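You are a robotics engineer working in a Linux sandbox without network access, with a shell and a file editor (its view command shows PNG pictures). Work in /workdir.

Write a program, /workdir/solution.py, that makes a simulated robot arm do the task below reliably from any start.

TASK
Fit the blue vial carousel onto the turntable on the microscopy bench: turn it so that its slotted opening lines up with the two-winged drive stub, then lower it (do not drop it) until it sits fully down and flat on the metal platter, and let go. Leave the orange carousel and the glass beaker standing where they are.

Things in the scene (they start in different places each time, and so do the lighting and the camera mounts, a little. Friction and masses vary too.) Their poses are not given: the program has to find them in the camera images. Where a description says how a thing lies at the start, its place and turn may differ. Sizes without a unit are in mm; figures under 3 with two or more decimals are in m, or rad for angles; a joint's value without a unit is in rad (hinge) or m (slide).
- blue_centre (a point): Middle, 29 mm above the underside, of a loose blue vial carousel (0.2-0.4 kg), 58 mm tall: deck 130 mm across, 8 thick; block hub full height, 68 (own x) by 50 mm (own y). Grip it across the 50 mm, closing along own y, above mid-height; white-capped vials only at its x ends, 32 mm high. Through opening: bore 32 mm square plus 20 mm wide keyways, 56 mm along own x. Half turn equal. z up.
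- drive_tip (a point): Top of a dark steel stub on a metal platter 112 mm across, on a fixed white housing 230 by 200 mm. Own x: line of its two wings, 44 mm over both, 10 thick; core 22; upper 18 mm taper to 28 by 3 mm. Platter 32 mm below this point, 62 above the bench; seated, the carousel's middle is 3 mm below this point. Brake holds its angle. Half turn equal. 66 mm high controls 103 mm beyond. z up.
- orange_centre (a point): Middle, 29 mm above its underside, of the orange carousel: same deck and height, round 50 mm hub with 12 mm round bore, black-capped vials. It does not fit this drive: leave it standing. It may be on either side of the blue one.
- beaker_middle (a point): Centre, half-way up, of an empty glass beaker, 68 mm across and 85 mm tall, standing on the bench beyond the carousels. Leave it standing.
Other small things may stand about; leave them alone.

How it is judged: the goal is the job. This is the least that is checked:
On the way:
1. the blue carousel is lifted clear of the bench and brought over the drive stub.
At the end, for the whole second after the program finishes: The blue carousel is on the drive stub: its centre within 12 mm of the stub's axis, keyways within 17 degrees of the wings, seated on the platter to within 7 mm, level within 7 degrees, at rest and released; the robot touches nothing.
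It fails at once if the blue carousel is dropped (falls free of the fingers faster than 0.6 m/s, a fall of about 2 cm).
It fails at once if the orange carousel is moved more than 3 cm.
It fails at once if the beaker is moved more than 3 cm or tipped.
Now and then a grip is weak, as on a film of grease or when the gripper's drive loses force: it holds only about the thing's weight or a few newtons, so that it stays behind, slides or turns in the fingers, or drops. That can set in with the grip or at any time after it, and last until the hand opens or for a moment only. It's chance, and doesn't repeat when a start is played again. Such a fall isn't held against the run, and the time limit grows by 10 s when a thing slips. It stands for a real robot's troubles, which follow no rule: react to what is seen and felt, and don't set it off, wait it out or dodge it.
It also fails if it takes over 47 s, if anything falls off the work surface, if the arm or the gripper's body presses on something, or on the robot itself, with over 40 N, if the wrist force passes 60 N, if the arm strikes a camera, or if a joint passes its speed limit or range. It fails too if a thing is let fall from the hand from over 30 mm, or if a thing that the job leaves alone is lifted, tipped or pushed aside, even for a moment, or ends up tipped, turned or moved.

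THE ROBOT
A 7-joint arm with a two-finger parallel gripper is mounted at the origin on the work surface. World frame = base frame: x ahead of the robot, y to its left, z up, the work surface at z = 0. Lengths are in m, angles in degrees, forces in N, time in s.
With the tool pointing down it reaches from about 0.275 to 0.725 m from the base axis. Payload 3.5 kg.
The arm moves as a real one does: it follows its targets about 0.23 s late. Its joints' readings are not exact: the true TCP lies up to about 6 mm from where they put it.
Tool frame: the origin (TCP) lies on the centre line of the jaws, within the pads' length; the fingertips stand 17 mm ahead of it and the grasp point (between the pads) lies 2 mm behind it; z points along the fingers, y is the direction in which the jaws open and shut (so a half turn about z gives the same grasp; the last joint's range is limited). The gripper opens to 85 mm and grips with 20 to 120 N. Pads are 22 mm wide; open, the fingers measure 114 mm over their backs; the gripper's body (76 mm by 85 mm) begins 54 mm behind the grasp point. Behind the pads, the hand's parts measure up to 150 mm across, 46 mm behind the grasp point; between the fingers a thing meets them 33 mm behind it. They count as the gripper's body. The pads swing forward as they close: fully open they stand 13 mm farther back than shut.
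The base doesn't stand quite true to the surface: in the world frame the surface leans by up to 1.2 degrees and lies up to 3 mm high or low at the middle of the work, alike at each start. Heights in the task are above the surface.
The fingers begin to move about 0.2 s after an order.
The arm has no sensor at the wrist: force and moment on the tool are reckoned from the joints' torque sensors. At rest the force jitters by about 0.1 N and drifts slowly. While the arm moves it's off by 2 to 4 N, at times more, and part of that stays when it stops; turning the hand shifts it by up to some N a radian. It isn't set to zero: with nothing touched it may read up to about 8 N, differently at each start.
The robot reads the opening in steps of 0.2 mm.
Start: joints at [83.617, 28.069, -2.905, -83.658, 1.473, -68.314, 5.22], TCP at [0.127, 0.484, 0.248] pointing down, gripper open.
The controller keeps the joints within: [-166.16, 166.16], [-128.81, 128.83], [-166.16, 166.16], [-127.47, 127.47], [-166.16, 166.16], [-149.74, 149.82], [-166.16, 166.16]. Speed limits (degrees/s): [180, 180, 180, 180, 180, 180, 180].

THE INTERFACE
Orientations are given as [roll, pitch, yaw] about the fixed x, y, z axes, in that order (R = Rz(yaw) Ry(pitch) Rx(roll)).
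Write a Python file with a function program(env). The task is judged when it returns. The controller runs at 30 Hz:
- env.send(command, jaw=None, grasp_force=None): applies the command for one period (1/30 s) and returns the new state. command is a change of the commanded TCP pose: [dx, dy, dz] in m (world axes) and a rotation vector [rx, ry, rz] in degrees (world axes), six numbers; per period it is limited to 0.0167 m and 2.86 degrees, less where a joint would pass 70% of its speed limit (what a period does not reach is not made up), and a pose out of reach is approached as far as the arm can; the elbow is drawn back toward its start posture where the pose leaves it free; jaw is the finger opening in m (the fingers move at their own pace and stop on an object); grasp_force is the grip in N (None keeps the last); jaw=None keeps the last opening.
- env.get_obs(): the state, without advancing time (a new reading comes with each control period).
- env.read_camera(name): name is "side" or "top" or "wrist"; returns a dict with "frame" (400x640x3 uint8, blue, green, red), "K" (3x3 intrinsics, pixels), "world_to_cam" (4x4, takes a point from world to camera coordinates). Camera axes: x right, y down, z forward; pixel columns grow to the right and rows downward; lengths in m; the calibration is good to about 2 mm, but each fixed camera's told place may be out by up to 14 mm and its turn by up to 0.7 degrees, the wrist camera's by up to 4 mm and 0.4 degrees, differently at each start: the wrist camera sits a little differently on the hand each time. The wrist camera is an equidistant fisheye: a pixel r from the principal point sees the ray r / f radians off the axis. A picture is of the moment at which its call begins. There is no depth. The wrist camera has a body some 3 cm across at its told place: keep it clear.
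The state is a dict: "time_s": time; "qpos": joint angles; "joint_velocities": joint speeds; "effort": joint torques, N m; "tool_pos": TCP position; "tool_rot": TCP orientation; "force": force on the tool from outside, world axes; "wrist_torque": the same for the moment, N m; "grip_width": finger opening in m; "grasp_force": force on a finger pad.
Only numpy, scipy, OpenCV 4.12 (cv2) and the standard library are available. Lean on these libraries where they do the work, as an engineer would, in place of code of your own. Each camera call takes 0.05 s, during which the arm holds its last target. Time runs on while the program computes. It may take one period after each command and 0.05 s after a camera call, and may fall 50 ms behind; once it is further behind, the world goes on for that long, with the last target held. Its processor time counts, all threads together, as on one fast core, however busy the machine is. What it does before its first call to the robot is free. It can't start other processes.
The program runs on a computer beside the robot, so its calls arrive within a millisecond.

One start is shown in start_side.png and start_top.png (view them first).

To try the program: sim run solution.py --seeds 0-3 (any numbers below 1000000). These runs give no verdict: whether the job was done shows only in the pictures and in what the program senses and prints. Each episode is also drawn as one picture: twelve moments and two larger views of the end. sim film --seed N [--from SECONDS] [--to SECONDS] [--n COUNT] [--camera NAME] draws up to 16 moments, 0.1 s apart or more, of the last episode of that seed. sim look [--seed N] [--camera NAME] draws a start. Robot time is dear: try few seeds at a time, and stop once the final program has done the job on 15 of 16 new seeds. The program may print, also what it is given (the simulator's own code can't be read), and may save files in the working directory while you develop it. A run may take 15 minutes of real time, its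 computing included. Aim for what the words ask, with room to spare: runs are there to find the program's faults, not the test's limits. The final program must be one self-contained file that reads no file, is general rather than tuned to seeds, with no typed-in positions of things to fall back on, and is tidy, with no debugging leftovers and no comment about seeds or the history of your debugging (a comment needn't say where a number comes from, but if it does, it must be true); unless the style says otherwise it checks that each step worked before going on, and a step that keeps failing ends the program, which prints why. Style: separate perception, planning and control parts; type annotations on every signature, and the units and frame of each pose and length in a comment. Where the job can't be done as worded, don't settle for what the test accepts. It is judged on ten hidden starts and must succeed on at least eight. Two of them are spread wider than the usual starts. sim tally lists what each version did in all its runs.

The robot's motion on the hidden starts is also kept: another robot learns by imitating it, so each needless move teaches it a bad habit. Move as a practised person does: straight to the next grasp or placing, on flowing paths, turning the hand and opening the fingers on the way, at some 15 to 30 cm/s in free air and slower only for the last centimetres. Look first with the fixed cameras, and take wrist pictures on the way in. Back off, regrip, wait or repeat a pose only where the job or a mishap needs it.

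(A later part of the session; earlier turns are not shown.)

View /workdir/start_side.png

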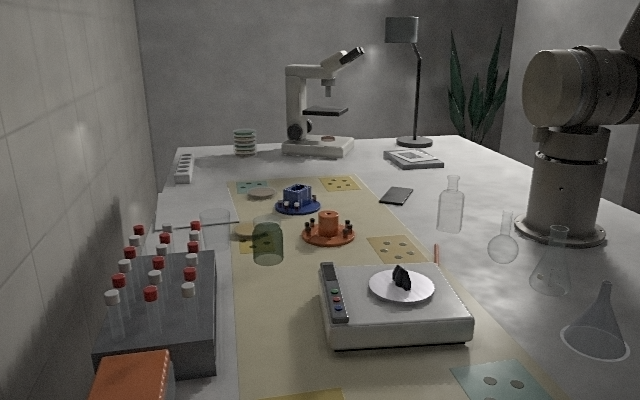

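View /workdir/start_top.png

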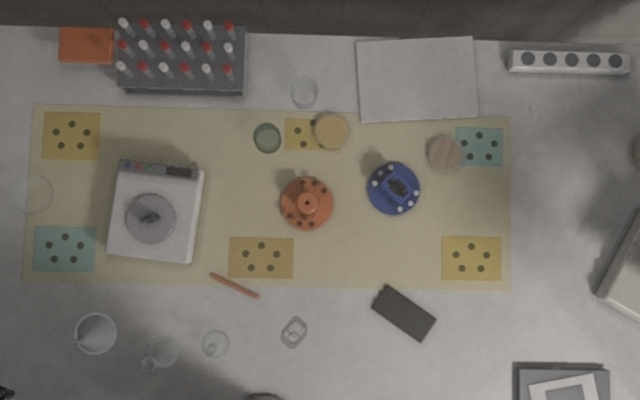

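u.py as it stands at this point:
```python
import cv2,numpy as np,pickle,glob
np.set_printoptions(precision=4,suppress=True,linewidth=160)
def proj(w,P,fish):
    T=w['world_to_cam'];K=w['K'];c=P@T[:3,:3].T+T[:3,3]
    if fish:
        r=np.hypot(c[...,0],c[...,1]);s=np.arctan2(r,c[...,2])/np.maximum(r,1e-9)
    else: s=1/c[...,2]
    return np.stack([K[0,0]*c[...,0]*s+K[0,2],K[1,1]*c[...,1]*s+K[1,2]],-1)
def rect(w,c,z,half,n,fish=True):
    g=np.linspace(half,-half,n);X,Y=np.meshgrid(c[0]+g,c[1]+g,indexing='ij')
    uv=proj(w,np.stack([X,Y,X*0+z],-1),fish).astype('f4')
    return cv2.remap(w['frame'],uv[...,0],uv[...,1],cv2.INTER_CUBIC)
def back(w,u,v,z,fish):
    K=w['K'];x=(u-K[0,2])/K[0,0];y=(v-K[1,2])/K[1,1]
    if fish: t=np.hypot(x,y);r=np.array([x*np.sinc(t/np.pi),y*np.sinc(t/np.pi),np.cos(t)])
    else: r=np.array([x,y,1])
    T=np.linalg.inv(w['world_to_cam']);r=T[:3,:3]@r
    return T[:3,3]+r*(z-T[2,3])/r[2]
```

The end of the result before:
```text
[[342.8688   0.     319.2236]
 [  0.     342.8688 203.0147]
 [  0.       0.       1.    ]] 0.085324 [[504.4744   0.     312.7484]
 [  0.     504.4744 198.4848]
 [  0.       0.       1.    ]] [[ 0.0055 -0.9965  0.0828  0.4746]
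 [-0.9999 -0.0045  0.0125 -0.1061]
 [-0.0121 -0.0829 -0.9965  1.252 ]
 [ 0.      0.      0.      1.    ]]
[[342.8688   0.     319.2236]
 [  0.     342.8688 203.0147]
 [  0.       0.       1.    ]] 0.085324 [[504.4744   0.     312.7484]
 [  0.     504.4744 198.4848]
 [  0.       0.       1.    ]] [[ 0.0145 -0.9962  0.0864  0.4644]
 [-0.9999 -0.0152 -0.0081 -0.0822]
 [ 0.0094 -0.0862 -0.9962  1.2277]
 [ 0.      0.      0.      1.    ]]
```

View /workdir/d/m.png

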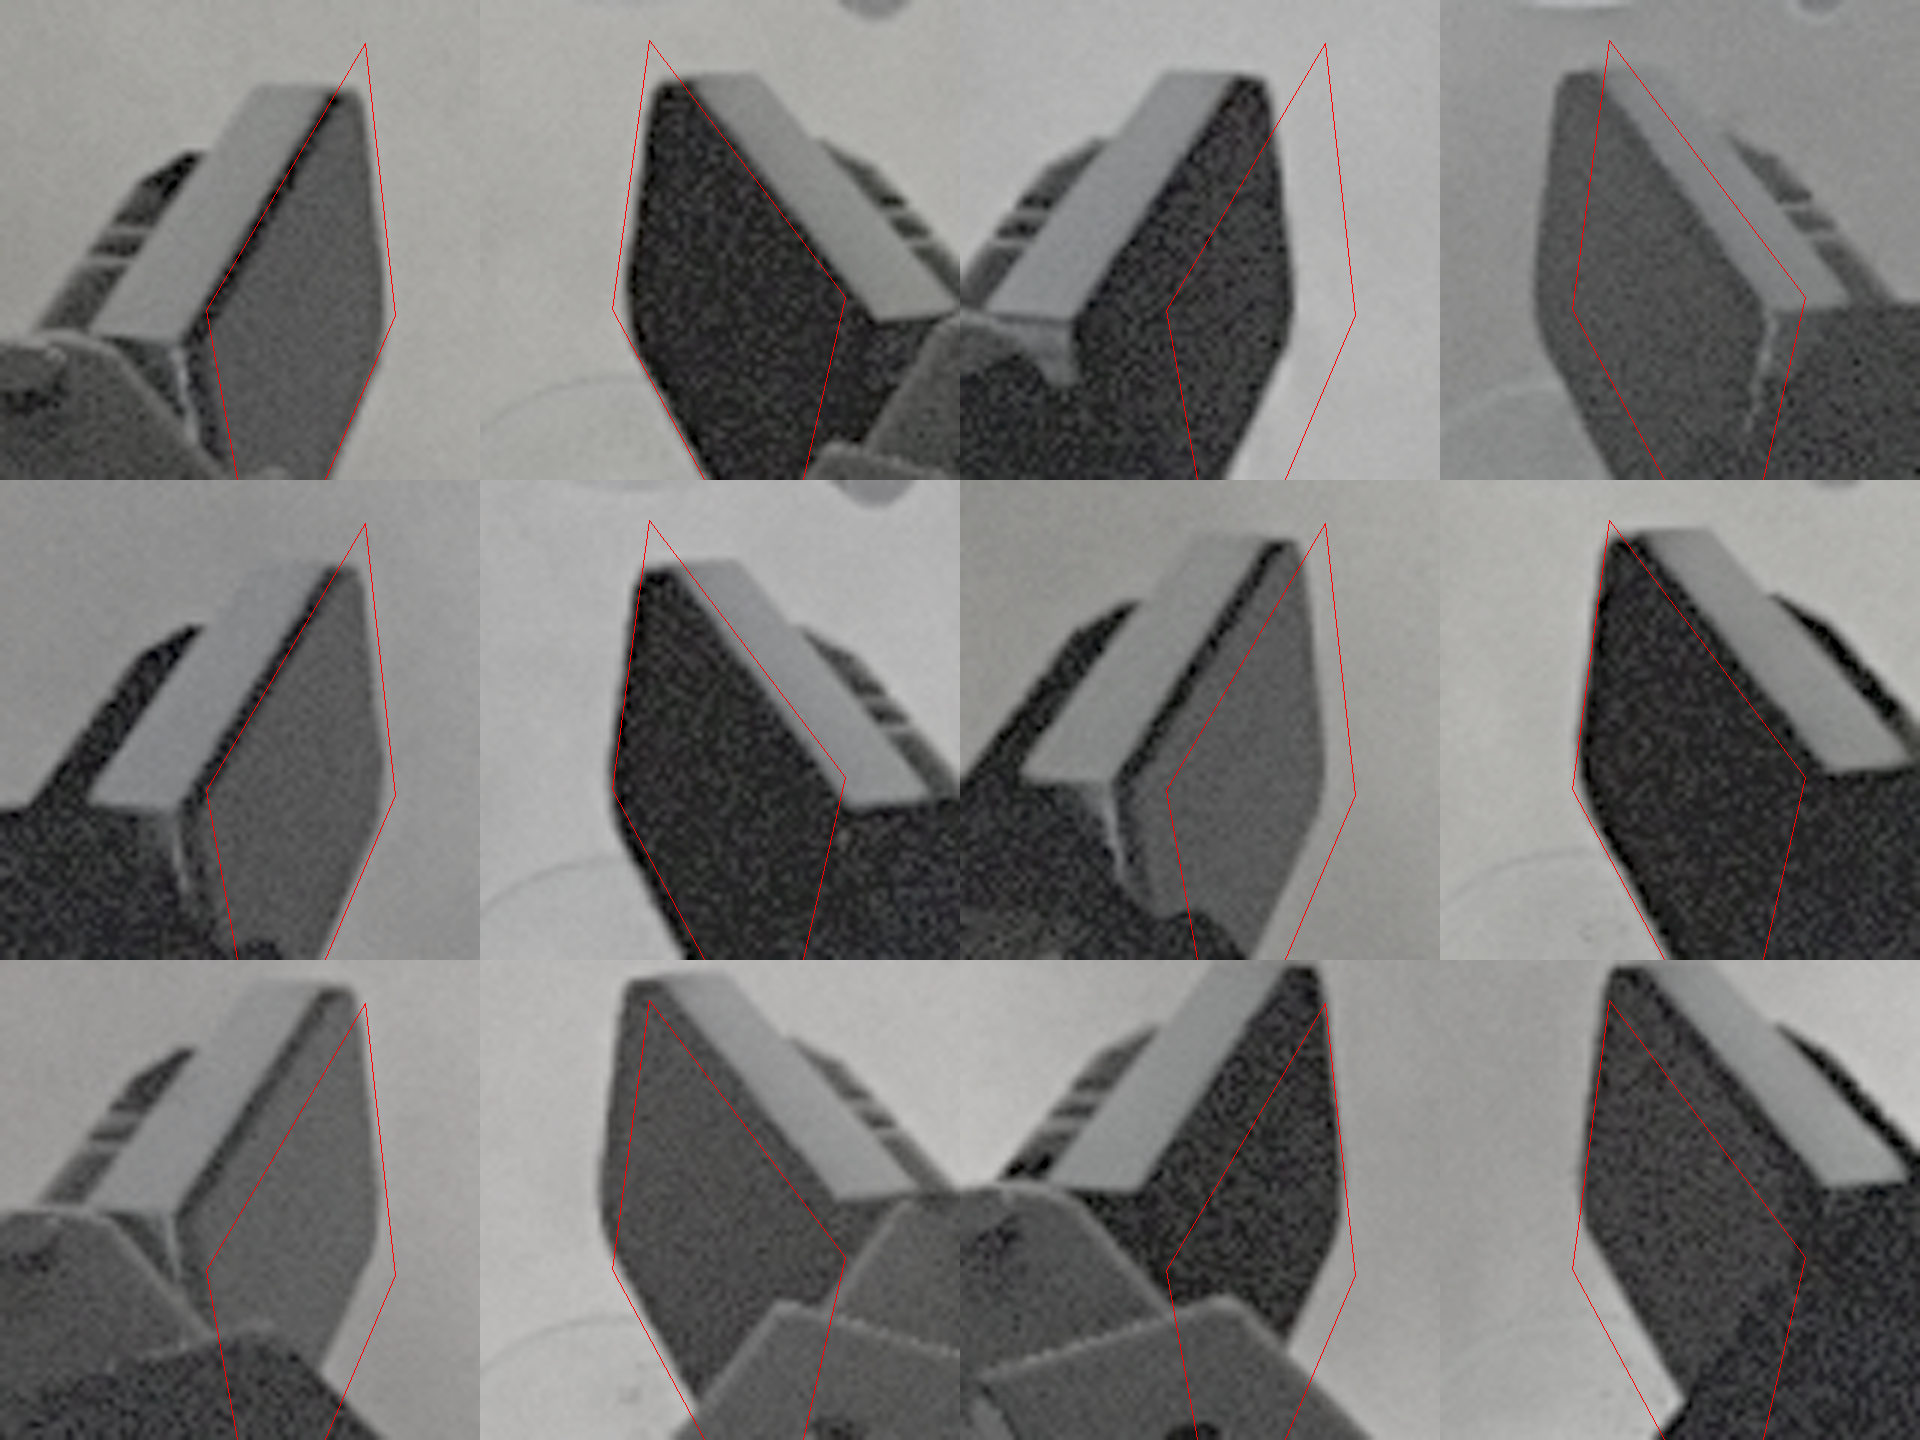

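```bash
cd /workdir; cat > p1.py <<'E'
"""Fit the blue vial carousel onto the turntable's drive stub.

The top camera gives rough places; wrist pictures taken on the way refine them and watch the
carousel in the hand; the wrist force tells when it sits on the platter.

Lengths are in m, angles in rad, forces in N and times in s. Points are in the world frame
unless a comment names another. A Pose is a 4x4 matrix from a thing's own frame to the world.
The carousel's frame has its origin in the middle of its underside and x along the keyways; the
drive's has its origin in the middle of the platter's face and x along the wings; z is up.
"""
from dataclasses import dataclass
from typing import Any, Callable, Optional

import cv2
import numpy as np
from scipy.interpolate import BSpline
from scipy.ndimage import gaussian_filter1d
from scipy.optimize import least_squares
from scipy.spatial.transform import Rotation

Array = np.ndarray
Pose = np.ndarray

# Carousel: m, own frame.
DECK_RADIUS = 0.065
DECK_TOP = 0.008
HUB_HALF = np.array([0.034, 0.025])
HUB_TOP = 0.058
CAP_RADIUS = 0.006
CAPS = np.array([[0.052 * np.cos(a), 0.052 * np.sin(a), 0.030]
                 for a in np.radians([-32, 0, 32, 148, 180, 212])])

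# Drive: m, own frame, but for the platter's height, which is above the bench.
PLATTER_HEIGHT = 0.062
PLATTER_RADIUS = 0.056
STUB_TOP = 0.032
WINGS = np.array([[i * x, j * y, z] for i in (-1, 1) for j in (-1, 1) for x, y, z in
                  ((0.022, 0.005, 0.0), (0.022, 0.005, 0.014), (0.014, 0.0015, STUB_TOP))])
CORE = np.array([[r * np.cos(a), r * np.sin(a), z] for a in np.radians(np.arange(0, 360, 20))
                 for r, z in ((0.011, 0.0), (0.011, 0.014), (0.004, STUB_TOP))])

# Gripper: m, tool frame.
PAD_HALF_WIDTH = 0.011
OPEN_TIP_AHEAD = 0.004

UP = np.array([0.0, 0.0, 1.0])
# The hand frame is the tool frame turned half a turn about x: its z is up when the tool points down.
TOOL_FLIP = np.diag([1.0, -1.0, -1.0, 1.0])


class StepFailed(Exception):
    """A step cannot be made to work; the message says why."""


# ------------------------------------------------------------------------------------ geometry

def to_pose(coords: Array) -> Pose:
    """Pose from coordinates [x, y, z (m), roll, pitch, yaw (rad)]."""
    pose = np.eye(4)
    pose[:3, :3] = Rotation.from_euler("xyz", coords[3:]).as_matrix()
    pose[:3, 3] = coords[:3]
    return pose


def to_coords(pose: Pose) -> Array:
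    """Coordinates [x, y, z (m), roll, pitch, yaw (rad)] of a pose."""
    return np.r_[pose[:3, 3], Rotation.from_matrix(pose[:3, :3]).as_euler("xyz")]


def transform(pose: Pose, points: Array) -> Array:
    """Points (m) taken from the pose's own frame to its parent frame."""
    return points @ pose[:3, :3].T + pose[:3, 3]


def yaw_of(pose: Pose) -> float:
    """Heading (rad) of the pose's x axis."""
    return float(np.arctan2(pose[1, 0], pose[0, 0]))


def tilt_of(pose: Pose) -> float:
    """Angle (rad) between the pose's z axis and that of its parent frame."""
    return float(np.arccos(np.clip(pose[2, 2], -1, 1)))


def wrap(angle: float, period: float = 2 * np.pi) -> float:
    """The angle (rad) brought to within half a period of zero."""
    return (angle + period / 2) % period - period / 2


def facing(pose: Pose, yaw: float) -> Pose:
    """The pose, or its half turn about its own z, whichever heads nearer to yaw (rad)."""
    return pose if np.cos(yaw_of(pose) - yaw) >= 0 else pose @ np.diag([-1.0, -1.0, 1.0, 1.0])


# ---------------------------------------------------------------------------------- perception

@dataclass
class View:
    """One picture with its camera model."""
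    frame: Array        # BGR
    intrinsics: Array   # pixels
    camera: Pose        # camera frame to world, m
    fisheye: bool

    @property
    def eye(self) -> Array:
        """The camera's place (m, world)."""
        return self.camera[:3, 3]

    def project(self, points: Array) -> Array:
        """Pixels of points (m, world)."""
        local = (points - self.eye) @ self.camera[:3, :3]
        if self.fisheye:
            off_axis = np.hypot(local[..., :1], local[..., 1:2]) + 1e-12
            scale = np.arctan2(off_axis, local[..., 2:]) / off_axis
        else:
            scale = 1 / local[..., 2:]
        return local[..., :2] * scale * np.diag(self.intrinsics)[:2] + self.intrinsics[:2, 2]

    def rays(self, pixels: Array) -> Array:
        """Unit lines of sight (world axes) of pixels."""
        xy = (pixels - self.intrinsics[:2, 2]) / np.diag(self.intrinsics)[:2]
        radius = np.linalg.norm(xy, axis=-1, keepdims=True) + 1e-12
        angle = radius if self.fisheye else np.arctan(radius)
        return np.concatenate([xy / radius * np.sin(angle), np.cos(angle)], -1) @ self.camera[:3, :3].T

    def hit(self, rays: Array, height: float) -> Array:
        """Where lines of sight meet the level plane at a height (m, world)."""
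        return self.eye + rays * (height - self.eye[2]) / rays[..., 2:]

    def shade(self, points: Array) -> Array:
        """Log brightness at a 2-D array of points (m, world); outside the picture is black."""
        pixels = self.project(points).astype(np.float32)
        grey = cv2.cvtColor(self.frame, cv2.COLOR_BGR2GRAY).astype(np.float32)
        return np.log(cv2.remap(grey, pixels, None, cv2.INTER_LINEAR) + 10)


def level_grid(centre: Array, cells: int, step: float) -> Array:
    """Level square of points (m, world), `cells` steps each way of centre; x runs along rows."""
    offsets = np.arange(-cells, cells + 1) * step
    x, y = np.meshgrid(offsets, offsets)
    return centre + np.stack([x, y, np.zeros_like(x)], -1)


def ring(count: int) -> Array:
    """Level unit vectors, evenly spread over a full turn."""
    angles = np.linspace(0, 2 * np.pi, count, endpoint=False)
    return np.stack([np.cos(angles), np.sin(angles), np.zeros(count)], -1)


def wrist_mount_error(view: View, tool: Pose, opening: float) -> Array:
    """The wrist camera's true place less its told one (m, camera axes), from the open pads' edges."""
    points, normals = [], []
    for side in (-1, 1):
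        y = side * opening / 2
        tip = [[x, y, OPEN_TIP_AHEAD] for x in np.linspace(-0.005, 0.005, 12)]
        flank = [[-PAD_HALF_WIDTH, y, z] for z in np.linspace(-0.016, -0.004, 12)]
        points += tip + flank
        normals += [-side * tool[:3, 1]] * 24
    points, normals = transform(tool, np.array(points)), np.array(normals)
    edges = np.tile(np.repeat([tool[:3, 0], tool[:3, 2]], 12, axis=0), (2, 1))
    scans = points[:, None] + normals[:, None] * np.linspace(-0.008, 0.008, 161)[:, None]
    rise = gaussian_filter1d(np.exp(view.shade(scans)), 4, axis=1, order=1)
    seen = scans[np.arange(len(scans)), rise.argmax(1)]
    planes = np.cross(seen - view.eye, edges)
    planes /= np.linalg.norm(planes, axis=1, keepdims=True)
    gaps = np.sum(planes * (points - view.eye), 1)
    shift = least_squares(lambda s: np.r_[planes @ s - gaps, 0.1 * s] * 1e3, np.zeros(3),
                          loss="soft_l1", f_scale=0.2, x_scale=1e-3).x
    return view.camera[:3, :3].T @ shift if np.linalg.norm(shift) < 0.009 else np.zeros(3)


def find_platter(top: View) -> Optional[Array]:
    """Middle of the platter's face (m, world): a grey disc of the right size with a dark centre."""
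    step = 0.002
    grid = level_grid(top.hit(top.camera[:3, 2], PLATTER_HEIGHT), 350, step)[:, 170:-170]
    shade = top.shade(grid)
    spot = cv2.GaussianBlur(shade, None, 12) - cv2.GaussianBlur(shade, None, 4)
    peaks = (spot == cv2.dilate(spot, np.ones((21, 21)))) & (spot > 0.08)
    saturation = cv2.cvtColor(top.frame, cv2.COLOR_BGR2HSV)[..., 1]
    found = []
    for guess in grid[peaks]:
        face = top.project(guess + ring(24) * np.array([0.03, 0.045, 0.07])[:, None, None])
        if np.percentile(cv2.remap(saturation, face.astype(np.float32), None, cv2.INTER_NEAREST), 75) < 60:
            found.append(vote_for_rim(top, guess, 0.014, 0.002))
    centre, support = max(found, key=lambda vote: vote[1], default=(None, 0.0))
    return centre if support > 0.45 else None


def rim_edges(view: View, centre: Array, radii: Array, blur: float) -> Array:
    """How much each spoke looks like the platter's rim (0..1) at each radius (m) about centre."""
    step = radii[1] - radii[0]
    shade = view.shade(centre + ring(180)[:, None] * radii[:, None])
    shade = gaussian_filter1d(shade, 1, axis=0, mode="wrap")[::3]
    fall = -gaussian_filter1d(shade, blur / step, axis=1, order=1) * blur / step
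    strength = np.maximum(fall, -0.3 * fall)
    return strength / (strength + 0.012)


def vote_for_rim(view: View, guess: Array, reach: float, step: float) -> tuple[Array, float]:
    """Best centre (m, world) for the platter's rim within reach (m) of a guess, and its support."""
    radii = PLATTER_RADIUS + np.arange(-1.6 * reach, 1.6 * reach, step / 2)
    edges = rim_edges(view, guess, radii, 0.7 * step)
    shifts = level_grid(np.zeros(3), round(reach / step), step).reshape(-1, 3)
    along = shifts @ ring(len(edges)).T
    crossing = along + np.sqrt(PLATTER_RADIUS ** 2 - np.sum(shifts ** 2, 1)[:, None] + along ** 2)
    index = np.clip(np.rint((crossing - radii[0]) / (step / 2)).astype(int), 0, len(radii) - 1)
    support = edges[np.arange(len(edges)), index].mean(1)
    return guess + shifts[support.argmax()], float(support.max())


def fit_platter(view: View, guess: Array) -> Optional[Array]:
    """Middle of the platter's face (m, world) from one wrist picture; its size gives the range."""
    centre, _ = vote_for_rim(view, guess, 0.03, 0.0015)
    radius = PLATTER_RADIUS
    for window in (0.004, 0.0015):
        radii = radius + np.arange(-0.006, 0.006, 0.0002)
        edges = rim_edges(view, centre, radii, 0.0006) * (np.abs(radii - radius) < window)
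        rim = (ring(len(edges)) * radii[edges.argmax(1), None])[:, :2]
        fit = least_squares(lambda c: (np.linalg.norm(rim - c[:2], axis=1) - c[2]) * 1e3,
                            [0, 0, radius], loss="cauchy", f_scale=0.4, x_scale=1e-3, ftol=1e-3)
        centre, radius = centre + [*fit.x[:2], 0], fit.x[2]
    if np.mean((np.abs(fit.fun) < 0.6) & (edges.max(1) > 0.4)) < 0.6:
        return None
    return view.eye + (centre - view.eye) * PLATTER_RADIUS / radius


WING_YAWS = np.radians(np.arange(0, 180, 3))


def wing_scores(view: View, centre: Array, blur: float) -> Array:
    """Contrast along the stub's outline for each of WING_YAWS, the platter being at centre (m, world)."""
    step, cells = 0.0007, 80
    shade = cv2.GaussianBlur(view.shade(level_grid(centre, cells + 2, step)), None, blur / step)
    curvature = cv2.Laplacian(shade, cv2.CV_32F)
    shifted = np.lib.stride_tricks.sliding_window_view(curvature, (5, 5))
    scores = []
    for yaw in WING_YAWS:
        mask = np.zeros((2 * cells + 1,) * 2, np.uint8)
        drive = to_pose(np.r_[centre, 0, 0, yaw])
        for part in (WINGS, CORE):
            flat = view.hit(transform(drive, part) - view.eye, centre[2]) - centre
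            corners = np.rint((flat[:, :2] / step + cells) * 16).astype(np.int32)
            cv2.fillConvexPoly(mask, cv2.convexHull(corners), 1, shift=4)
        scores.append(shifted[mask > 0].sum(0).max())
    return np.array(scores)


class DriveEstimate:
    """The drive's pose, first from the top camera and then from wrist pictures."""

    def __init__(self, top: View) -> None:
        centre = find_platter(top)
        if centre is None:
            raise StepFailed("the turntable's platter is not to be seen")
        self.centre = centre              # m, world
        self.sightings: list[Array] = []  # centres from wrist pictures, m, world
        self.weights: list[float] = []
        self.scores = wing_scores(top, centre, 0.0014)

    def in_sight(self, eye: Array) -> bool:
        """Whether a camera at eye (m, world) looks down on the platter steeply enough."""
        offset = eye - self.centre
        return bool(np.hypot(*offset[:2]) < 1.0 * offset[2])

    def add(self, view: View) -> None:
        """Refine the estimate with a wrist picture, if the platter shows well in it."""
        centre = fit_platter(view, self.centre)
        if centre is None or abs(centre[2] - PLATTER_HEIGHT) > 0.025:
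            return
        self.sightings.append(centre)
        self.weights.append(float(np.linalg.norm(centre - view.eye)) ** -6)
        stray = np.linalg.norm(self.sightings - np.median(self.sightings, 0), axis=1)
        self.centre = np.average(self.sightings, 0, self.weights / (1 + (stray / 0.003) ** 4))
        self.scores = self.scores + wing_scores(view, centre, 0.0007)

    @property
    def pose(self) -> Pose:
        """Drive frame to world (m)."""
        excess = np.maximum(self.scores - 0.7 * self.scores.max() - 0.3 * np.median(self.scores), 0)
        yaw = np.angle(np.sum(excess * np.exp(2j * WING_YAWS))) / 2
        return to_pose(np.r_[self.centre, 0, 0, yaw])


@dataclass
class Sighting:
    """The blue carousel in one picture, as unit lines of sight (world axes)."""
    view: View
    middle: Array
    outline: Array
    caps: Array


def sight_carousel(view: View) -> Optional[Sighting]:
    """The largest blue patch's outline and the white caps that it encloses."""
    smooth = cv2.GaussianBlur(view.frame, None, 0.8)
    blue, green, red = (c.astype(np.float32) for c in cv2.split(smooth))
    mask = (blue > 1.3 * np.maximum(green, red) + 4).astype(np.uint8)
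    contours, tree = cv2.findContours(mask, cv2.RETR_CCOMP, cv2.CHAIN_APPROX_NONE)
    areas = [cv2.contourArea(contour) for contour in contours]
    if max(areas, default=0) < 200:
        return None
    main = int(np.argmax(areas))
    middle, size = cv2.minEnclosingCircle(contours[main])
    caps = []
    for contour, area, node in zip(contours, areas, tree[0]):
        if node[3] == main and area > 12:
            (u, v), radius = cv2.minEnclosingCircle(contour)
            pale = smooth[round(v), round(u)].min() > 55
            if pale and 0.06 < radius / size < 0.2 and area > 0.68 * np.pi * radius ** 2:
                moments = cv2.moments(contour)
                caps.append([moments["m10"] / area, moments["m01"] / area])
    outline = contours[main][::max(1, len(contours[main]) // 150), 0]
    outline = outline[np.all((outline > 1) & (outline < np.array(mask.shape[::-1]) - 2), 1)]
    return Sighting(view, view.rays(np.array(middle)), view.rays(outline),
                    view.rays(np.reshape(caps, (-1, 2))))


def find_standing_carousel(top: View) -> Optional[Pose]:
    """Rough pose (m, world) of the carousel standing on the bench; the caps give its turn."""
    sighting = sight_carousel(top)
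    if sighting is None:
        return None
    rim = top.hit(sighting.outline, DECK_TOP / 2)[:, :2]
    centre, radius = cv2.minEnclosingCircle((rim * 1e3).astype(np.float32))
    if abs(radius / 1e3 - DECK_RADIUS) > 0.012:
        return None
    poses = [to_pose(np.r_[np.array(centre) / 1e3, 0, 0, 0, yaw]) for yaw in np.radians(np.arange(180))]
    shade = top.shade(np.array([transform(pose, CAPS) for pose in poses])).mean(1)
    return poses[gaussian_filter1d(shade, 3, mode="wrap").argmax()]


def carousel_misfit(sighting: Sighting, pose: Pose) -> tuple[Array, Array]:
    """By how much (m) the seen outline and caps miss a carousel at a pose (m, world)."""
    eye = (sighting.view.eye - pose[:3, 3]) @ pose[:3, :3]
    rays = sighting.outline @ pose[:3, :3]
    heights = np.r_[0, np.linspace(DECK_TOP, HUB_TOP, 6)][:, None, None]
    cuts = eye[:2] + rays[:, :2] / rays[:, 2:] * (heights - eye[2])
    deck = np.linalg.norm(cuts[:2], axis=2).min(0) - DECK_RADIUS
    hub = (np.abs(cuts[1:]) - HUB_HALF).max(2).min(0)
    rays = sighting.caps @ pose[:3, :3]
    offsets = (eye[:2] + rays[:, :2] / rays[:, 2:] * (CAPS[0, 2] - eye[2]))[:, None] - CAPS[:, :2]
    nearest = np.linalg.norm(offsets, axis=2).argmin(1)
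    return np.minimum(deck, hub), offsets[np.arange(len(offsets)), nearest]


def fit_carousel(sighting: Sighting, guess: Pose, firmness: float) -> tuple[Pose, float]:
    """Carousel pose (m, world) near a guess, and the fit's quality, which is 0 if it is no match.

    firmness (mm of misfit per rad) holds the tilt to that of the guess.
    """
    def residuals(change: Array) -> Array:
        outline, caps = carousel_misfit(sighting, guess @ to_pose(change))
        return np.r_[outline * 1e3, np.tile(caps.ravel(), 8) * 1e3, np.tile(change[3:5], 25) * firmness / 5,
                     0.1 * change[5]]

    change = np.zeros(6)
    for tolerance in (4.0, 0.6):
        change = least_squares(residuals, change, loss="cauchy", f_scale=tolerance, ftol=3e-3,
                               x_scale=[0.005] * 3 + [0.1] * 3, max_nfev=12).x
    pose = guess @ to_pose(change)
    outline, caps = carousel_misfit(sighting, pose)
    on_outline = np.mean(np.abs(outline) < 0.0015)
    on_caps = np.sum(np.linalg.norm(caps, axis=1) < 0.0025)
    matched = on_outline > 0.4 and on_caps >= max(2, len(caps) - 1)
    return pose, float(on_outline + 0.1 * on_caps) if matched else 0.0
E
cat > t1.py <<'E'
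from p1 import *
import pickle,glob,time
np.set_printoptions(precision=4,suppress=True,linewidth=160)
def V(w,f,e=np.zeros(3)):
    T=np.linalg.inv(w['world_to_cam']);T[:3,3]+=T[:3,:3]@e;return View(w['frame'],w['K'],T,f)
def C(p): c=to_coords(p);return np.r_[c[:3]*1e3,np.degrees(c[3:])].round(1)
if __name__=='__main__':
 for f in sorted(glob.glob('d/fly*')):
  d=pickle.load(open(f,'rb'));top=V(d['top'],False);o=d['L'][0][2]
  tool=to_pose(np.r_[o['tool_pos'],np.radians(o['tool_rot'])])
  t=time.process_time();e=wrist_mount_error(V(d['wrist'],True),tool,o['grip_width']);print('mount',e,time.process_time()-t)
  t=time.process_time();D=DriveEstimate(top);print(C(D.pose),time.process_time()-t)
  t=time.process_time();c=find_standing_carousel(top);print(C(c),time.process_time()-t)
  for w in d['W']:
    v=V(w,True,e);t=time.process_time()
    if D.in_sight(v.eye):
      n=len(D.sightings);D.add(v);t=time.process_time()-t
      if len(D.sightings)>n: print(' D',D.sightings[-1]*1e3,wing_scores(v,D.sightings[-1],.0007).argmax()*3,C(D.pose),round(t,3))
      else: print(' D none')
    else:
      s=sight_carousel(v)
      if s:
        p,q=fit_carousel(s,c,10);print(' C',C(p),round(q,2),len(s.caps),round(time.process_time()-t,3), (carousel_misfit(s,p)[1]*1e3).round(1).tolist())
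 for s in range(2,12):
  v=V(d['wrist'],True);v.frame=cv2.imread(f'd/wr_{s}.png');print(tool[:3,:3].T@v.camera[:3,:3]@wrist_mount_error(v,tool,o['grip_width'])*1e3,end=' ')
  top.frame=cv2.imread(f'pics/look_{s+2}.png');D=DriveEstimate(top);print(C(D.pose),round(vote_for_rim(top,D.centre,.014,.002)[1],2),C(find_standing_carousel(top)))
E
OMP_NUM_THREADS=1 OPENBLAS_NUM_THREADS=1 python3 t1.py
```

```text
mount [-0.0001 -0.0008  0.0012] 0.0055951960000000245
[537.6 208.8  62.    0.    0.  -81.1] 0.12937833199999998
[ 518.4 -163.3    0.     0.     0.    71. ] 0.007808009000000005
 D [534.6201 204.9627  61.6686] 96 [534.6 205.   61.7   0.    0.  -84.7] 0.022
 D [534.4575 205.0818  62.3875] 96 [534.5 205.   62.2   0.    0.  -85.1] 0.021
 D [534.4045 205.002   62.4207] 96 [534.5 205.   62.3   0.    0.  -85.4] 0.02
 D [534.4258 205.1977  62.6346] 96 [534.4 205.1  62.4   0.    0.  -85.3] 0.019
 D [534.4566 205.7378  63.077 ] 78 [534.4 205.3  62.7   0.    0.  -85.2] 0.019
 D [534.4693 206.4715  63.6309] 90 [534.5 205.6  62.9   0.    0.  -85.5] 0.019
 D [534.2879 206.1803  64.5684] 90 [534.4 205.6  63.    0.    0.  -85.9] 0.022
 C [ 517.  -169.   -10.1   -0.1   -2.2   71.8] 0.0 3 0.014 [[3.8, 0.7], [4.0, 0.0], [2.5, -1.2]]
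 C [ 517.6 -166.5   -7.7   -0.4   -0.4   71.8] 1.18 3 0.014 [[0.4, 0.5], [0.6, 0.2], [-0.1, -0.7]]
 C [ 517.5 -165.7   -7.9    0.5   -0.4   72. ] 0.0 1 0.018 [[0.0, -0.0]]
 C [ 517.4 -165.5   -7.7    0.4   -0.1   71.7] 0.0 1 0.017 [[-0.0, 0.0]]
 C [ 517.4 -165.6   -6.6    0.1    0.1   71.5] 0.0 1 0.018 [[-0.0, 0.0]]
 C [ 517.4 -165.8   -5.2   -0.4   -0.5   71.2] 0.0 1 0.02 [[0.0, -0.0]]
 C [ 517.4 -165.8   -4.7   -0.5   -0.5   70.9] 0.0 1 0.014 [[0.1, -0.1]]
mount [ 0.0039 -0.0001  0.0009] 0.00414884400000004
[511.5 224.3  62.    0.    0.  -77.1] 0.10241087500000001
[ 619.9 -220.2    0.     0.     0.     6. ] 0.007919026000000051
 D [528.3685 204.6035  60.7724] 99 [528.4 204.6  60.8   0.    0.  -80.8] 0.026
 D [527.373  205.1385  62.4143] 99 [527.6 205.   62.    0.    0.  -81. ] 0.023
 D [527.6126 204.8226  60.2724] 99 [527.6 204.9  60.9   0.    0.  -81.3] 0.022
 D [527.3343 204.868   60.4329] 99 [527.5 204.9  60.7   0.    0.  -81.5] 0.021
 D [526.9579 205.3686  61.4375] 99 [527.3 205.1  61.    0.    0.  -81.6] 0.019
 D [526.5239 205.9626  62.7385] 99 [527.1 205.3  61.5   0.    0.  -81.3] 0.019
 D [526.2407 205.9099  64.8843] 102 [527.  205.4  61.8   0.    0.  -81.2] 0.021
 D [526.0797 205.3202  64.5691] 108 [526.9 205.4  62.1   0.    0.  -80.8] 0.023
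 C [ 630.7 -248.4  -14.4    3.1   -0.8    5. ] 0.0 0 0.022 []
 C [ 629.  -244.   -15.5   -6.     2.8   31.8] 0.0 1 0.02 [[0.2, 0.0]]
 C [ 630.2 -241.    -7.8   -2.7   -0.6   35.2] 0.0 1 0.025 [[0.2, 0.0]]
 C [ 630.3 -240.9   -7.5   -0.2   -0.6    5.5] 0.79 2 0.021 [[0.2, -0.3], [0.1, 0.4]]
 C [ 630.5 -241.    -6.1    0.6   -1.1    5.5] 0.85 2 0.023 [[0.3, 0.2], [0.3, -0.2]]
 C [ 630.5 -240.9   -4.6    0.2   -1.1    5.3] 1.08 3 0.02 [[0.2, 0.2], [0.9, -0.5], [0.4, 0.1]]
 C [ 630.3 -241.    -4.     0.6   -1.3    5.5] 1.19 3 0.019 [[0.7, 0.3], [1.0, -0.5], [0.4, 0.1]]
[ 1.2404  0.6721 -0.1618] [505.5 176.3  62.    0.    0.  -87.2] 0.54 [ 457.3 -233.2    0.     0.     0.    60. ]
[-2.0035  1.0317  2.0241] [503.5 192.3  62.    0.    0.   76.1] 0.55 [ 489.8 -176.5    0.     0.     0.    57. ]
[-2.2835  1.0639 -2.8229] [525.5 230.3  62.    0.    0.   85.6] 0.6 [407.8 -60.    0.    0.    0.   70. ]
[-4.0212  0.1265 -1.0517] [539.5 254.3  62.    0.    0.   66.1] 0.55 [ 550.6 -192.1    0.     0.     0.   151. ]
[-1.5485 -0.0816  3.2167] [473.5 274.3  62.    0.    0.  -88.5] 0.6 [409.5   4.4   0.    0.    0.   40. ]
[-1.5512  2.2176  1.2959] [529.5 244.3  62.    0.    0.   73.2] 0.59 [ 491.8 -391.6    0.     0.     0.    12. ]
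[-0.7165  2.6142  1.2509] [503.5 260.3  62.    0.    0.  -70.1] 0.7 [482.7 -63.3   0.    0.    0.   64. ]
[-1.5423 -0.3966  1.2276] [533.5 188.3  62.    0.    0.  -77. ] 0.56 [ 453.8 -285.1    0.     0.     0.   151. ]
[ 0.663   3.6116 -1.5846] [531.5 166.3  62.    0.    0.  -86.5] 0.57 [ 413.5 -191.2    0.     0.     0.    36. ]
[ 1.375   0.0818 -0.9459] [545.5 154.3  62.    0.    0.  -82.3] 0.55 [ 454.5 -361.5    0.     0.     0.    18. ]
```

```bash
cd /workdir; python3 -c "
from u import *
import time
rows=[]
for f in sorted(glob.glob('d/fly*')):
  d=pickle.load(open(f,'rb'));r=[]
  for i in (12,14,17):
    im=d['W'][i]['frame'];m=(im[...,0]>1.3*im[...,1:].max(2)+10).astype('u1');c=max(cv2.findContours(m,0,1)[0],key=cv2.contourArea);(u,v),s=cv2.minEnclosingCircle(c);u=int(u);v=int(v)
    c=im[max(v-105,0):,u-105:u+105][:210]
    t=time.time();g=cv2.GaussianBlur(cv2.resize(c.min(2),None,fx=2,fy=2),None,1.5);H=cv2.HoughCircles(g,cv2.HOUGH_GRADIENT_ALT,1,s*.3,param1=60,param2=.6,minRadius=int(.15*s),maxRadius=int(.3*s));print(time.time()-t)
    c=cv2.resize(c,None,fx=3,fy=3,interpolation=cv2.INTER_CUBIC)
    for x,y,q in ([] if H is None else H[0]): cv2.circle(c,(int(x*1.5),int(y*1.5)),int(q*1.5),(0,0,255))
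    r.append(c)
  rows.append(np.hstack(r))
cv2.imwrite('d/m.png',np.vstack(rows))
"
```

View /workdir/d/m.png

```text
0.006809234619140625
0.004247426986694336
0.004697322845458984
0.00452423095703125
0.0036618709564208984
0.004205465316772461
```

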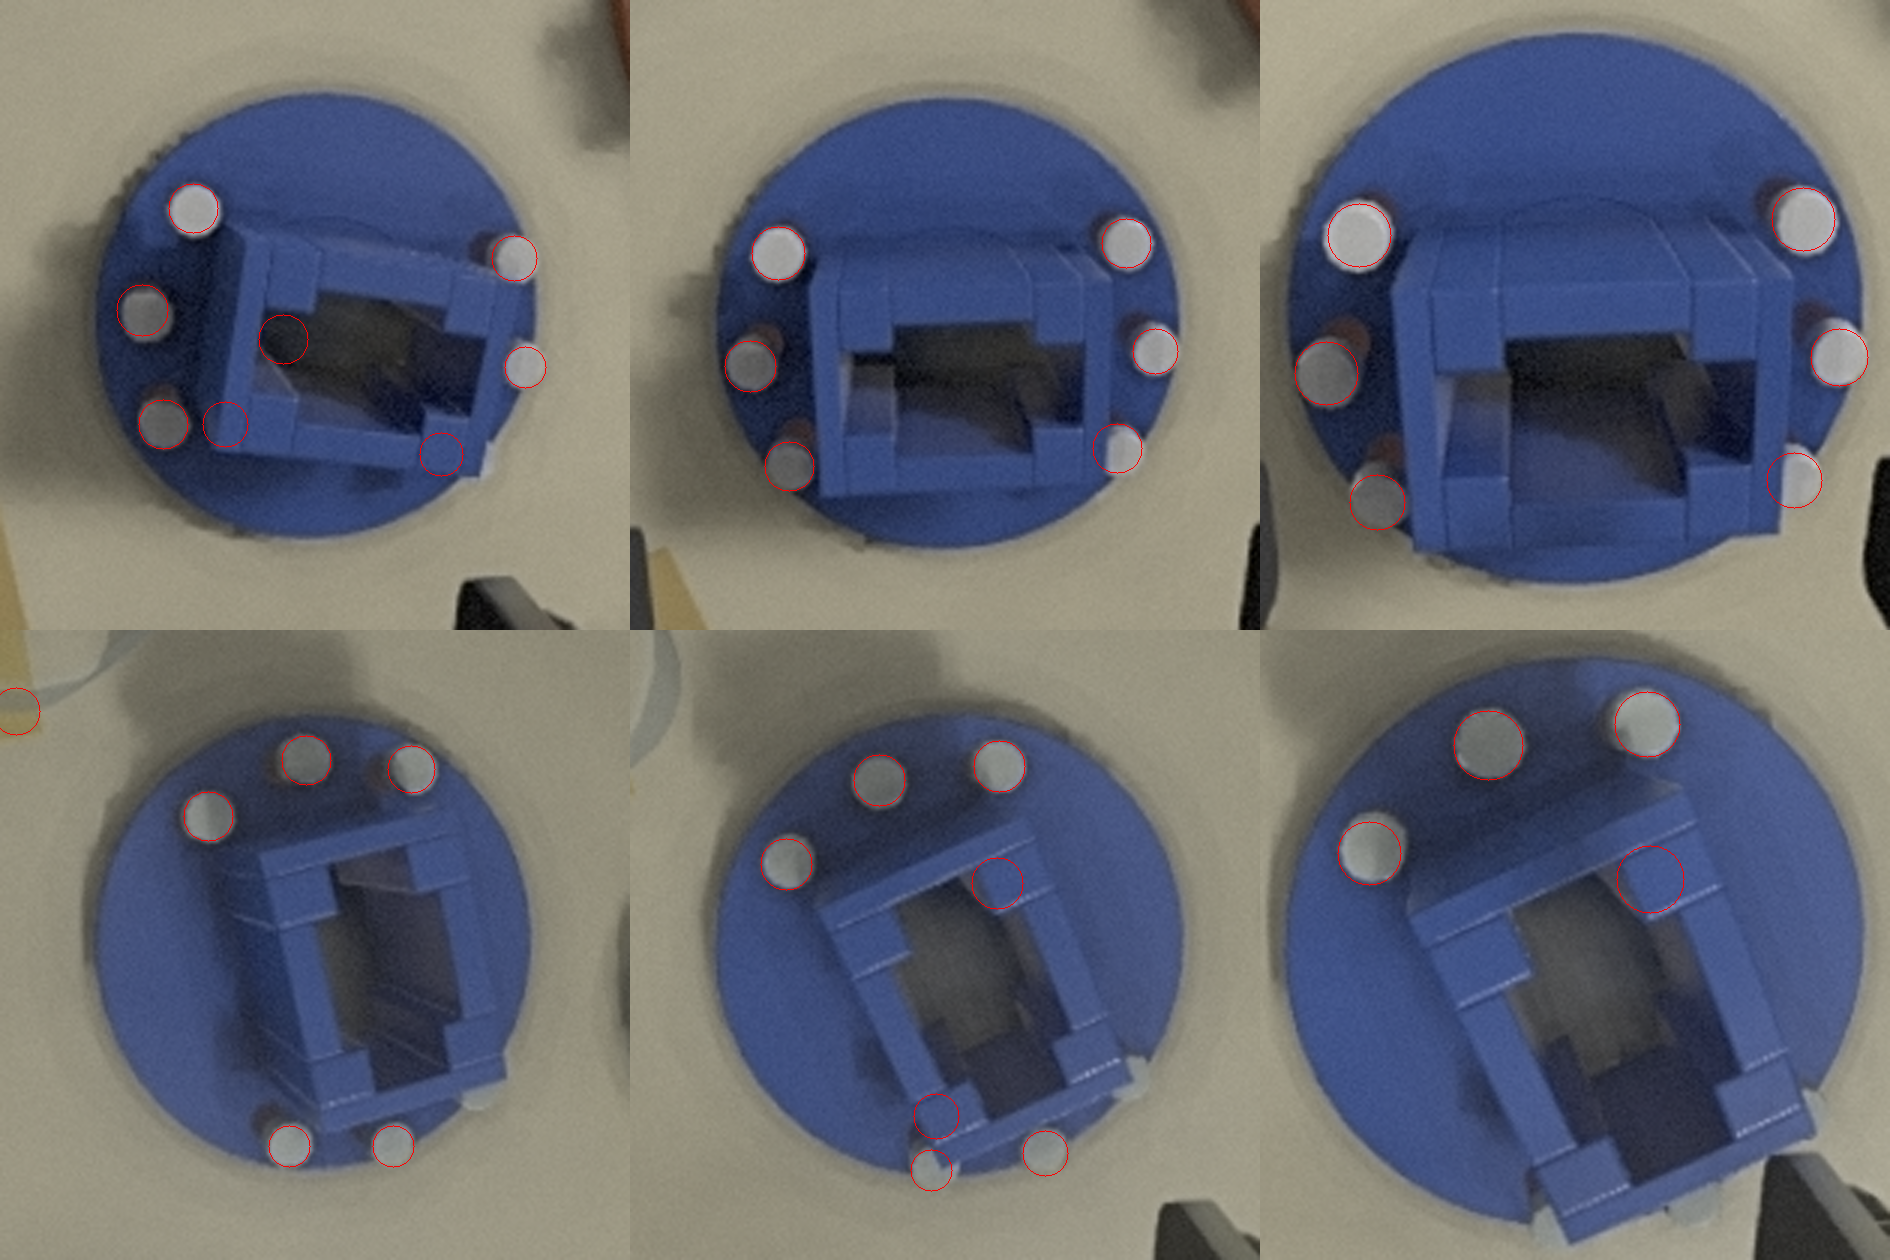

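```bash
cd /workdir; python3 - <<'E'
s=open('p1.py').read()
a=s.index('def sight_carousel');b=s.index('def find_standing')
s=s[:a]+'''def sharpen_outline(contour: Array, blueness: Array) -> Array:
    """Sub-pixel points (pixels) along a contour, where the blueness falls off fastest."""
    smooth = gaussian_filter1d(contour[:, 0].astype(float), 3, axis=0, mode="wrap")
    tangents = np.roll(smooth, -1, 0) - np.roll(smooth, 1, 0)
    normals = tangents[:, ::-1] * [-1, 1] / (np.linalg.norm(tangents, axis=1, keepdims=True) + 1e-9)
    inside = np.all((smooth > 6) & (smooth < np.array(blueness.shape[::-1]) - 7), 1)
    chosen = np.arange(0, len(smooth), max(1, len(smooth) // 150))
    scans = smooth[chosen, None] + normals[chosen, None] * np.linspace(-5, 5, 61)[:, None]
    profiles = cv2.remap(blueness, scans.astype(np.float32), None, cv2.INTER_LINEAR)
    steepest = gaussian_filter1d(profiles, 3, axis=1, order=1).argmin(1)
    return scans[np.arange(len(scans)), steepest][inside[chosen]]


def find_caps(frame: Array, mask: Array, middle: Array, size: float) -> Array:
    """Centres (pixels) of the pale discs on a blue patch with that middle and radius (pixels)."""
    corner = np.maximum(middle - 1.25 * size, 0).astype(int)
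    far = (middle + 1.25 * size).astype(int)
    paleness = cv2.min(frame[..., 0], frame[..., 2])
    patch = cv2.resize(paleness[corner[1]:far[1], corner[0]:far[0]], None, fx=2, fy=2)
    circles = cv2.HoughCircles(cv2.GaussianBlur(patch, None, 1.5), cv2.HOUGH_GRADIENT_ALT, 1, 0.3 * size,
                               param1=60, param2=0.6, minRadius=int(0.15 * size), maxRadius=int(0.3 * size))
    caps = []
    for u, v, radius in [] if circles is None else circles[0]:
        centre = corner + (np.array([u, v]) - 0.5) / 2
        probes = (centre + ring(16)[:, :2] * radius * np.array([0.25, 0.75])[:, None, None]).astype(np.float32)
        blue_within, blue_around = cv2.remap(mask, probes, None, cv2.INTER_NEAREST).mean(1)
        within, around = cv2.remap(paleness, probes, None, cv2.INTER_NEAREST)
        if blue_within < 0.1 and blue_around > 0.35 and within.mean() > 1.2 * np.percentile(around, 25) + 12:
            caps.append(centre)
    return np.reshape(caps, (-1, 2))


def sight_carousel(view: View) -> Optional[Sighting]:
    """The outline of the largest blue patch in a picture, and the white caps on it."""
    blue, green, red = cv2.split(cv2.GaussianBlur(view.frame, None, 0.8).astype(np.float32))
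    mask = (blue > 1.2 * np.maximum(green, red) + 6).astype(np.uint8)
    contours, _ = cv2.findContours(mask, cv2.RETR_EXTERNAL, cv2.CHAIN_APPROX_NONE)
    contour = max(contours, key=cv2.contourArea, default=None)
    if contour is None or cv2.contourArea(contour) < 300:
        return None
    middle, size = cv2.minEnclosingCircle(contour)
    middle = np.array(middle)
    return Sighting(view, view.rays(middle), view.rays(sharpen_outline(contour, blue - (green + red) / 2)),
                    view.rays(find_caps(view.frame, mask, middle, size)))


'''+s[b:]
s=s.replace("CAP_RADIUS = 0.006\n","").replace("0.030]","0.031]").replace("guess, 0.03, 0.0015","guess, 0.039, 0.0015")
s=s.replace('''    change = np.zeros(6)
''','''    change = np.zeros(6)
''')
s+='''

def centred(sighting: Sighting, guess: Pose) -> Pose:
    """The guess (m, world) moved sideways to where the blue patch is seen."""
    pose = guess.copy()
    pose[:2, 3] = sighting.view.hit(sighting.middle, guess[2, 3] + DECK_TOP)[:2]
    return pose
'''
open('p1.py','w').write(s)
E
sed -i 's/fit_carousel(s,c,10)/fit_carousel(s,centred(s,c),10)/' t1.py; OMP_NUM_THREADS=1 OPENBLAS_NUM_THREADS=1 python3 t1.py | head -38
```

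```text
mount [-0.0001 -0.0008  0.0012] 0.007225847999999979
[537.6 208.8  62.    0.    0.  -81.1] 0.14682214300000002
[ 517.9 -162.     0.     0.     0.    71. ] 0.012055985000000047
 D [534.6201 204.9627  61.6686] 96 [534.6 205.   61.7   0.    0.  -84.7] 0.025
 D [534.4575 205.0818  62.3875] 96 [534.5 205.   62.2   0.    0.  -85.1] 0.022
 D [534.4045 205.002   62.4207] 96 [534.5 205.   62.3   0.    0.  -85.4] 0.022
 D [534.4258 205.1977  62.6346] 96 [534.4 205.1  62.4   0.    0.  -85.3] 0.021
 D [534.4566 205.7378  63.077 ] 78 [534.4 205.3  62.7   0.    0.  -85.2] 0.02
 D [534.4693 206.4715  63.6309] 90 [534.5 205.6  62.9   0.    0.  -85.5] 0.021
 D [534.2879 206.1803  64.5684] 90 [534.4 205.6  63.    0.    0.  -85.9] 0.024
 C [ 518.5 -166.    -2.1   -0.8   -1.1   71.8] 1.26 4 0.022 [[0.6, -0.5], [0.6, 0.9], [2.6, -0.1], [-0.1, -1.9]]
 C [ 518.8 -165.7   -1.    -0.4   -1.6   71.1] 1.27 4 0.022 [[0.6, -0.3], [-0.2, 1.3], [1.7, -0.3], [-0.9, 0.0]]
 C [ 518.7 -165.8   -0.9   -0.5   -1.8   72.1] 1.15 5 0.023 [[0.1, -0.1], [-0.4, -1.2], [1.0, 0.1], [-0.1, 0.9], [0.1, 0.1]]
 C [ 518.7 -165.9   -0.8   -0.7   -1.2   72.1] 1.2 5 0.021 [[0.5, 0.2], [0.2, 0.5], [-0.9, -1.0], [0.1, -0.7], [-0.1, 0.2]]
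 C [ 518.6 -166.1   -1.2   -0.1   -0.9   71.6] 1.2 6 0.022 [[0.2, -0.1], [0.2, -0.4], [-1.7, 0.3], [-0.7, 2.5], [0.1, -0.8], [-0.6, 0.2]]
 C [ 518.3 -166.2   -1.3   -0.1   -1.2   71.3] 1.14 5 0.024 [[1.0, -1.0], [-0.2, -0.1], [0.2, -0.1], [-0.0, 2.0], [-0.5, 0.3]]
 C [ 518.3 -166.2   -1.    -0.5   -1.4   71.4] 1.14 5 0.027 [[-0.2, -0.6], [0.4, -0.0], [0.9, -1.4], [-0.1, 1.3], [-0.4, 0.2]]
mount [ 0.0039 -0.0001  0.0009] 0.004145724000000017
[511.5 224.3  62.    0.    0.  -77.1] 0.10655502900000013
[ 619.8 -219.8    0.     0.     0.     6. ] 0.012910095000000066
 D [528.3685 204.6035  60.7724] 99 [528.4 204.6  60.8   0.    0.  -80.8] 0.028
 D [527.373  205.1385  62.4143] 99 [527.6 205.   62.    0.    0.  -81. ] 0.025
 D [527.6619 204.8258  60.2471] 99 [527.6 204.9  60.9   0.    0.  -81.2] 0.023
 D [527.3547 204.871   60.4292] 99 [527.5 204.9  60.7   0.    0.  -81.4] 0.024
 D [526.9582 205.3657  61.4528] 99 [527.3 205.1  61.    0.    0.  -81.6] 0.021
 D [526.5383 205.9622  62.8316] 99 [527.1 205.3  61.5   0.    0.  -81.3] 0.021
 D [526.2399 205.9035  64.8963] 102 [527.  205.4  61.8   0.    0.  -81.1] 0.022
 D [525.9523 205.4173  64.3455] 108 [526.9 205.4  62.1   0.    0.  -80.8] 0.026
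 C [ 631.4 -242.6   -1.9   -0.2   -1.     4.1] 0.0 4 0.02 [[-0.3, 0.4], [0.1, 2.9], [0.8, 3.0], [-0.6, 0.4]]
 C [ 631.5 -240.9    0.3    0.5   -1.6    5.5] 1.14 5 0.024 [[-0.2, -0.3], [-0.9, -0.4], [0.4, 0.7], [0.2, 0.0], [-0.2, 0.7]]
 C [ 631.6 -240.9    0.7    0.6   -1.6    5.4] 1.34 5 0.022 [[-0.1, -1.0], [1.0, -0.1], [-0.0, 0.8], [-0.0, 1.4], [-1.6, -0.3]]
 C [ 631.5 -240.9    0.8    0.7   -2.1    5.3] 1.25 4 0.021 [[1.0, 0.0], [-0.1, 1.4], [-0.1, -0.3], [-1.9, -0.0]]
 C [ 631.4 -241.     0.4    0.2   -1.2    5.6] 1.28 4 0.023 [[0.0, 0.1], [-0.1, -1.5], [0.9, 0.1], [-2.1, -0.0]]
 C [ 631.3 -241.     0.4    0.5   -1.4    5. ] 1.22 3 0.023 [[0.9, 0.1], [0.0, 1.4], [0.1, -0.8]]
 C [ 631.1 -241.1    0.4    0.3   -1.7    5.6] 1.26 3 0.026 [[0.3, 0.0], [-0.6, -1.2], [-0.4, 1.1]]
[ 1.2404  0.6721 -0.1618] [505.5 176.3  62.    0.    0.  -87.2] 0.54 [ 456.8 -233.5    0.     0.     0.    60. ]
[-2.0035  1.0317  2.0241] [503.5 192.3  62.    0.    0.   76.1] 0.55 [ 490.2 -176.2    0.     0.     0.    57. ]
[-2.2835  1.0639 -2.8229] [525.5 230.3  62.    0.    0.   85.6] 0.6 [408.  -59.5   0.    0.    0.   70. ]
```

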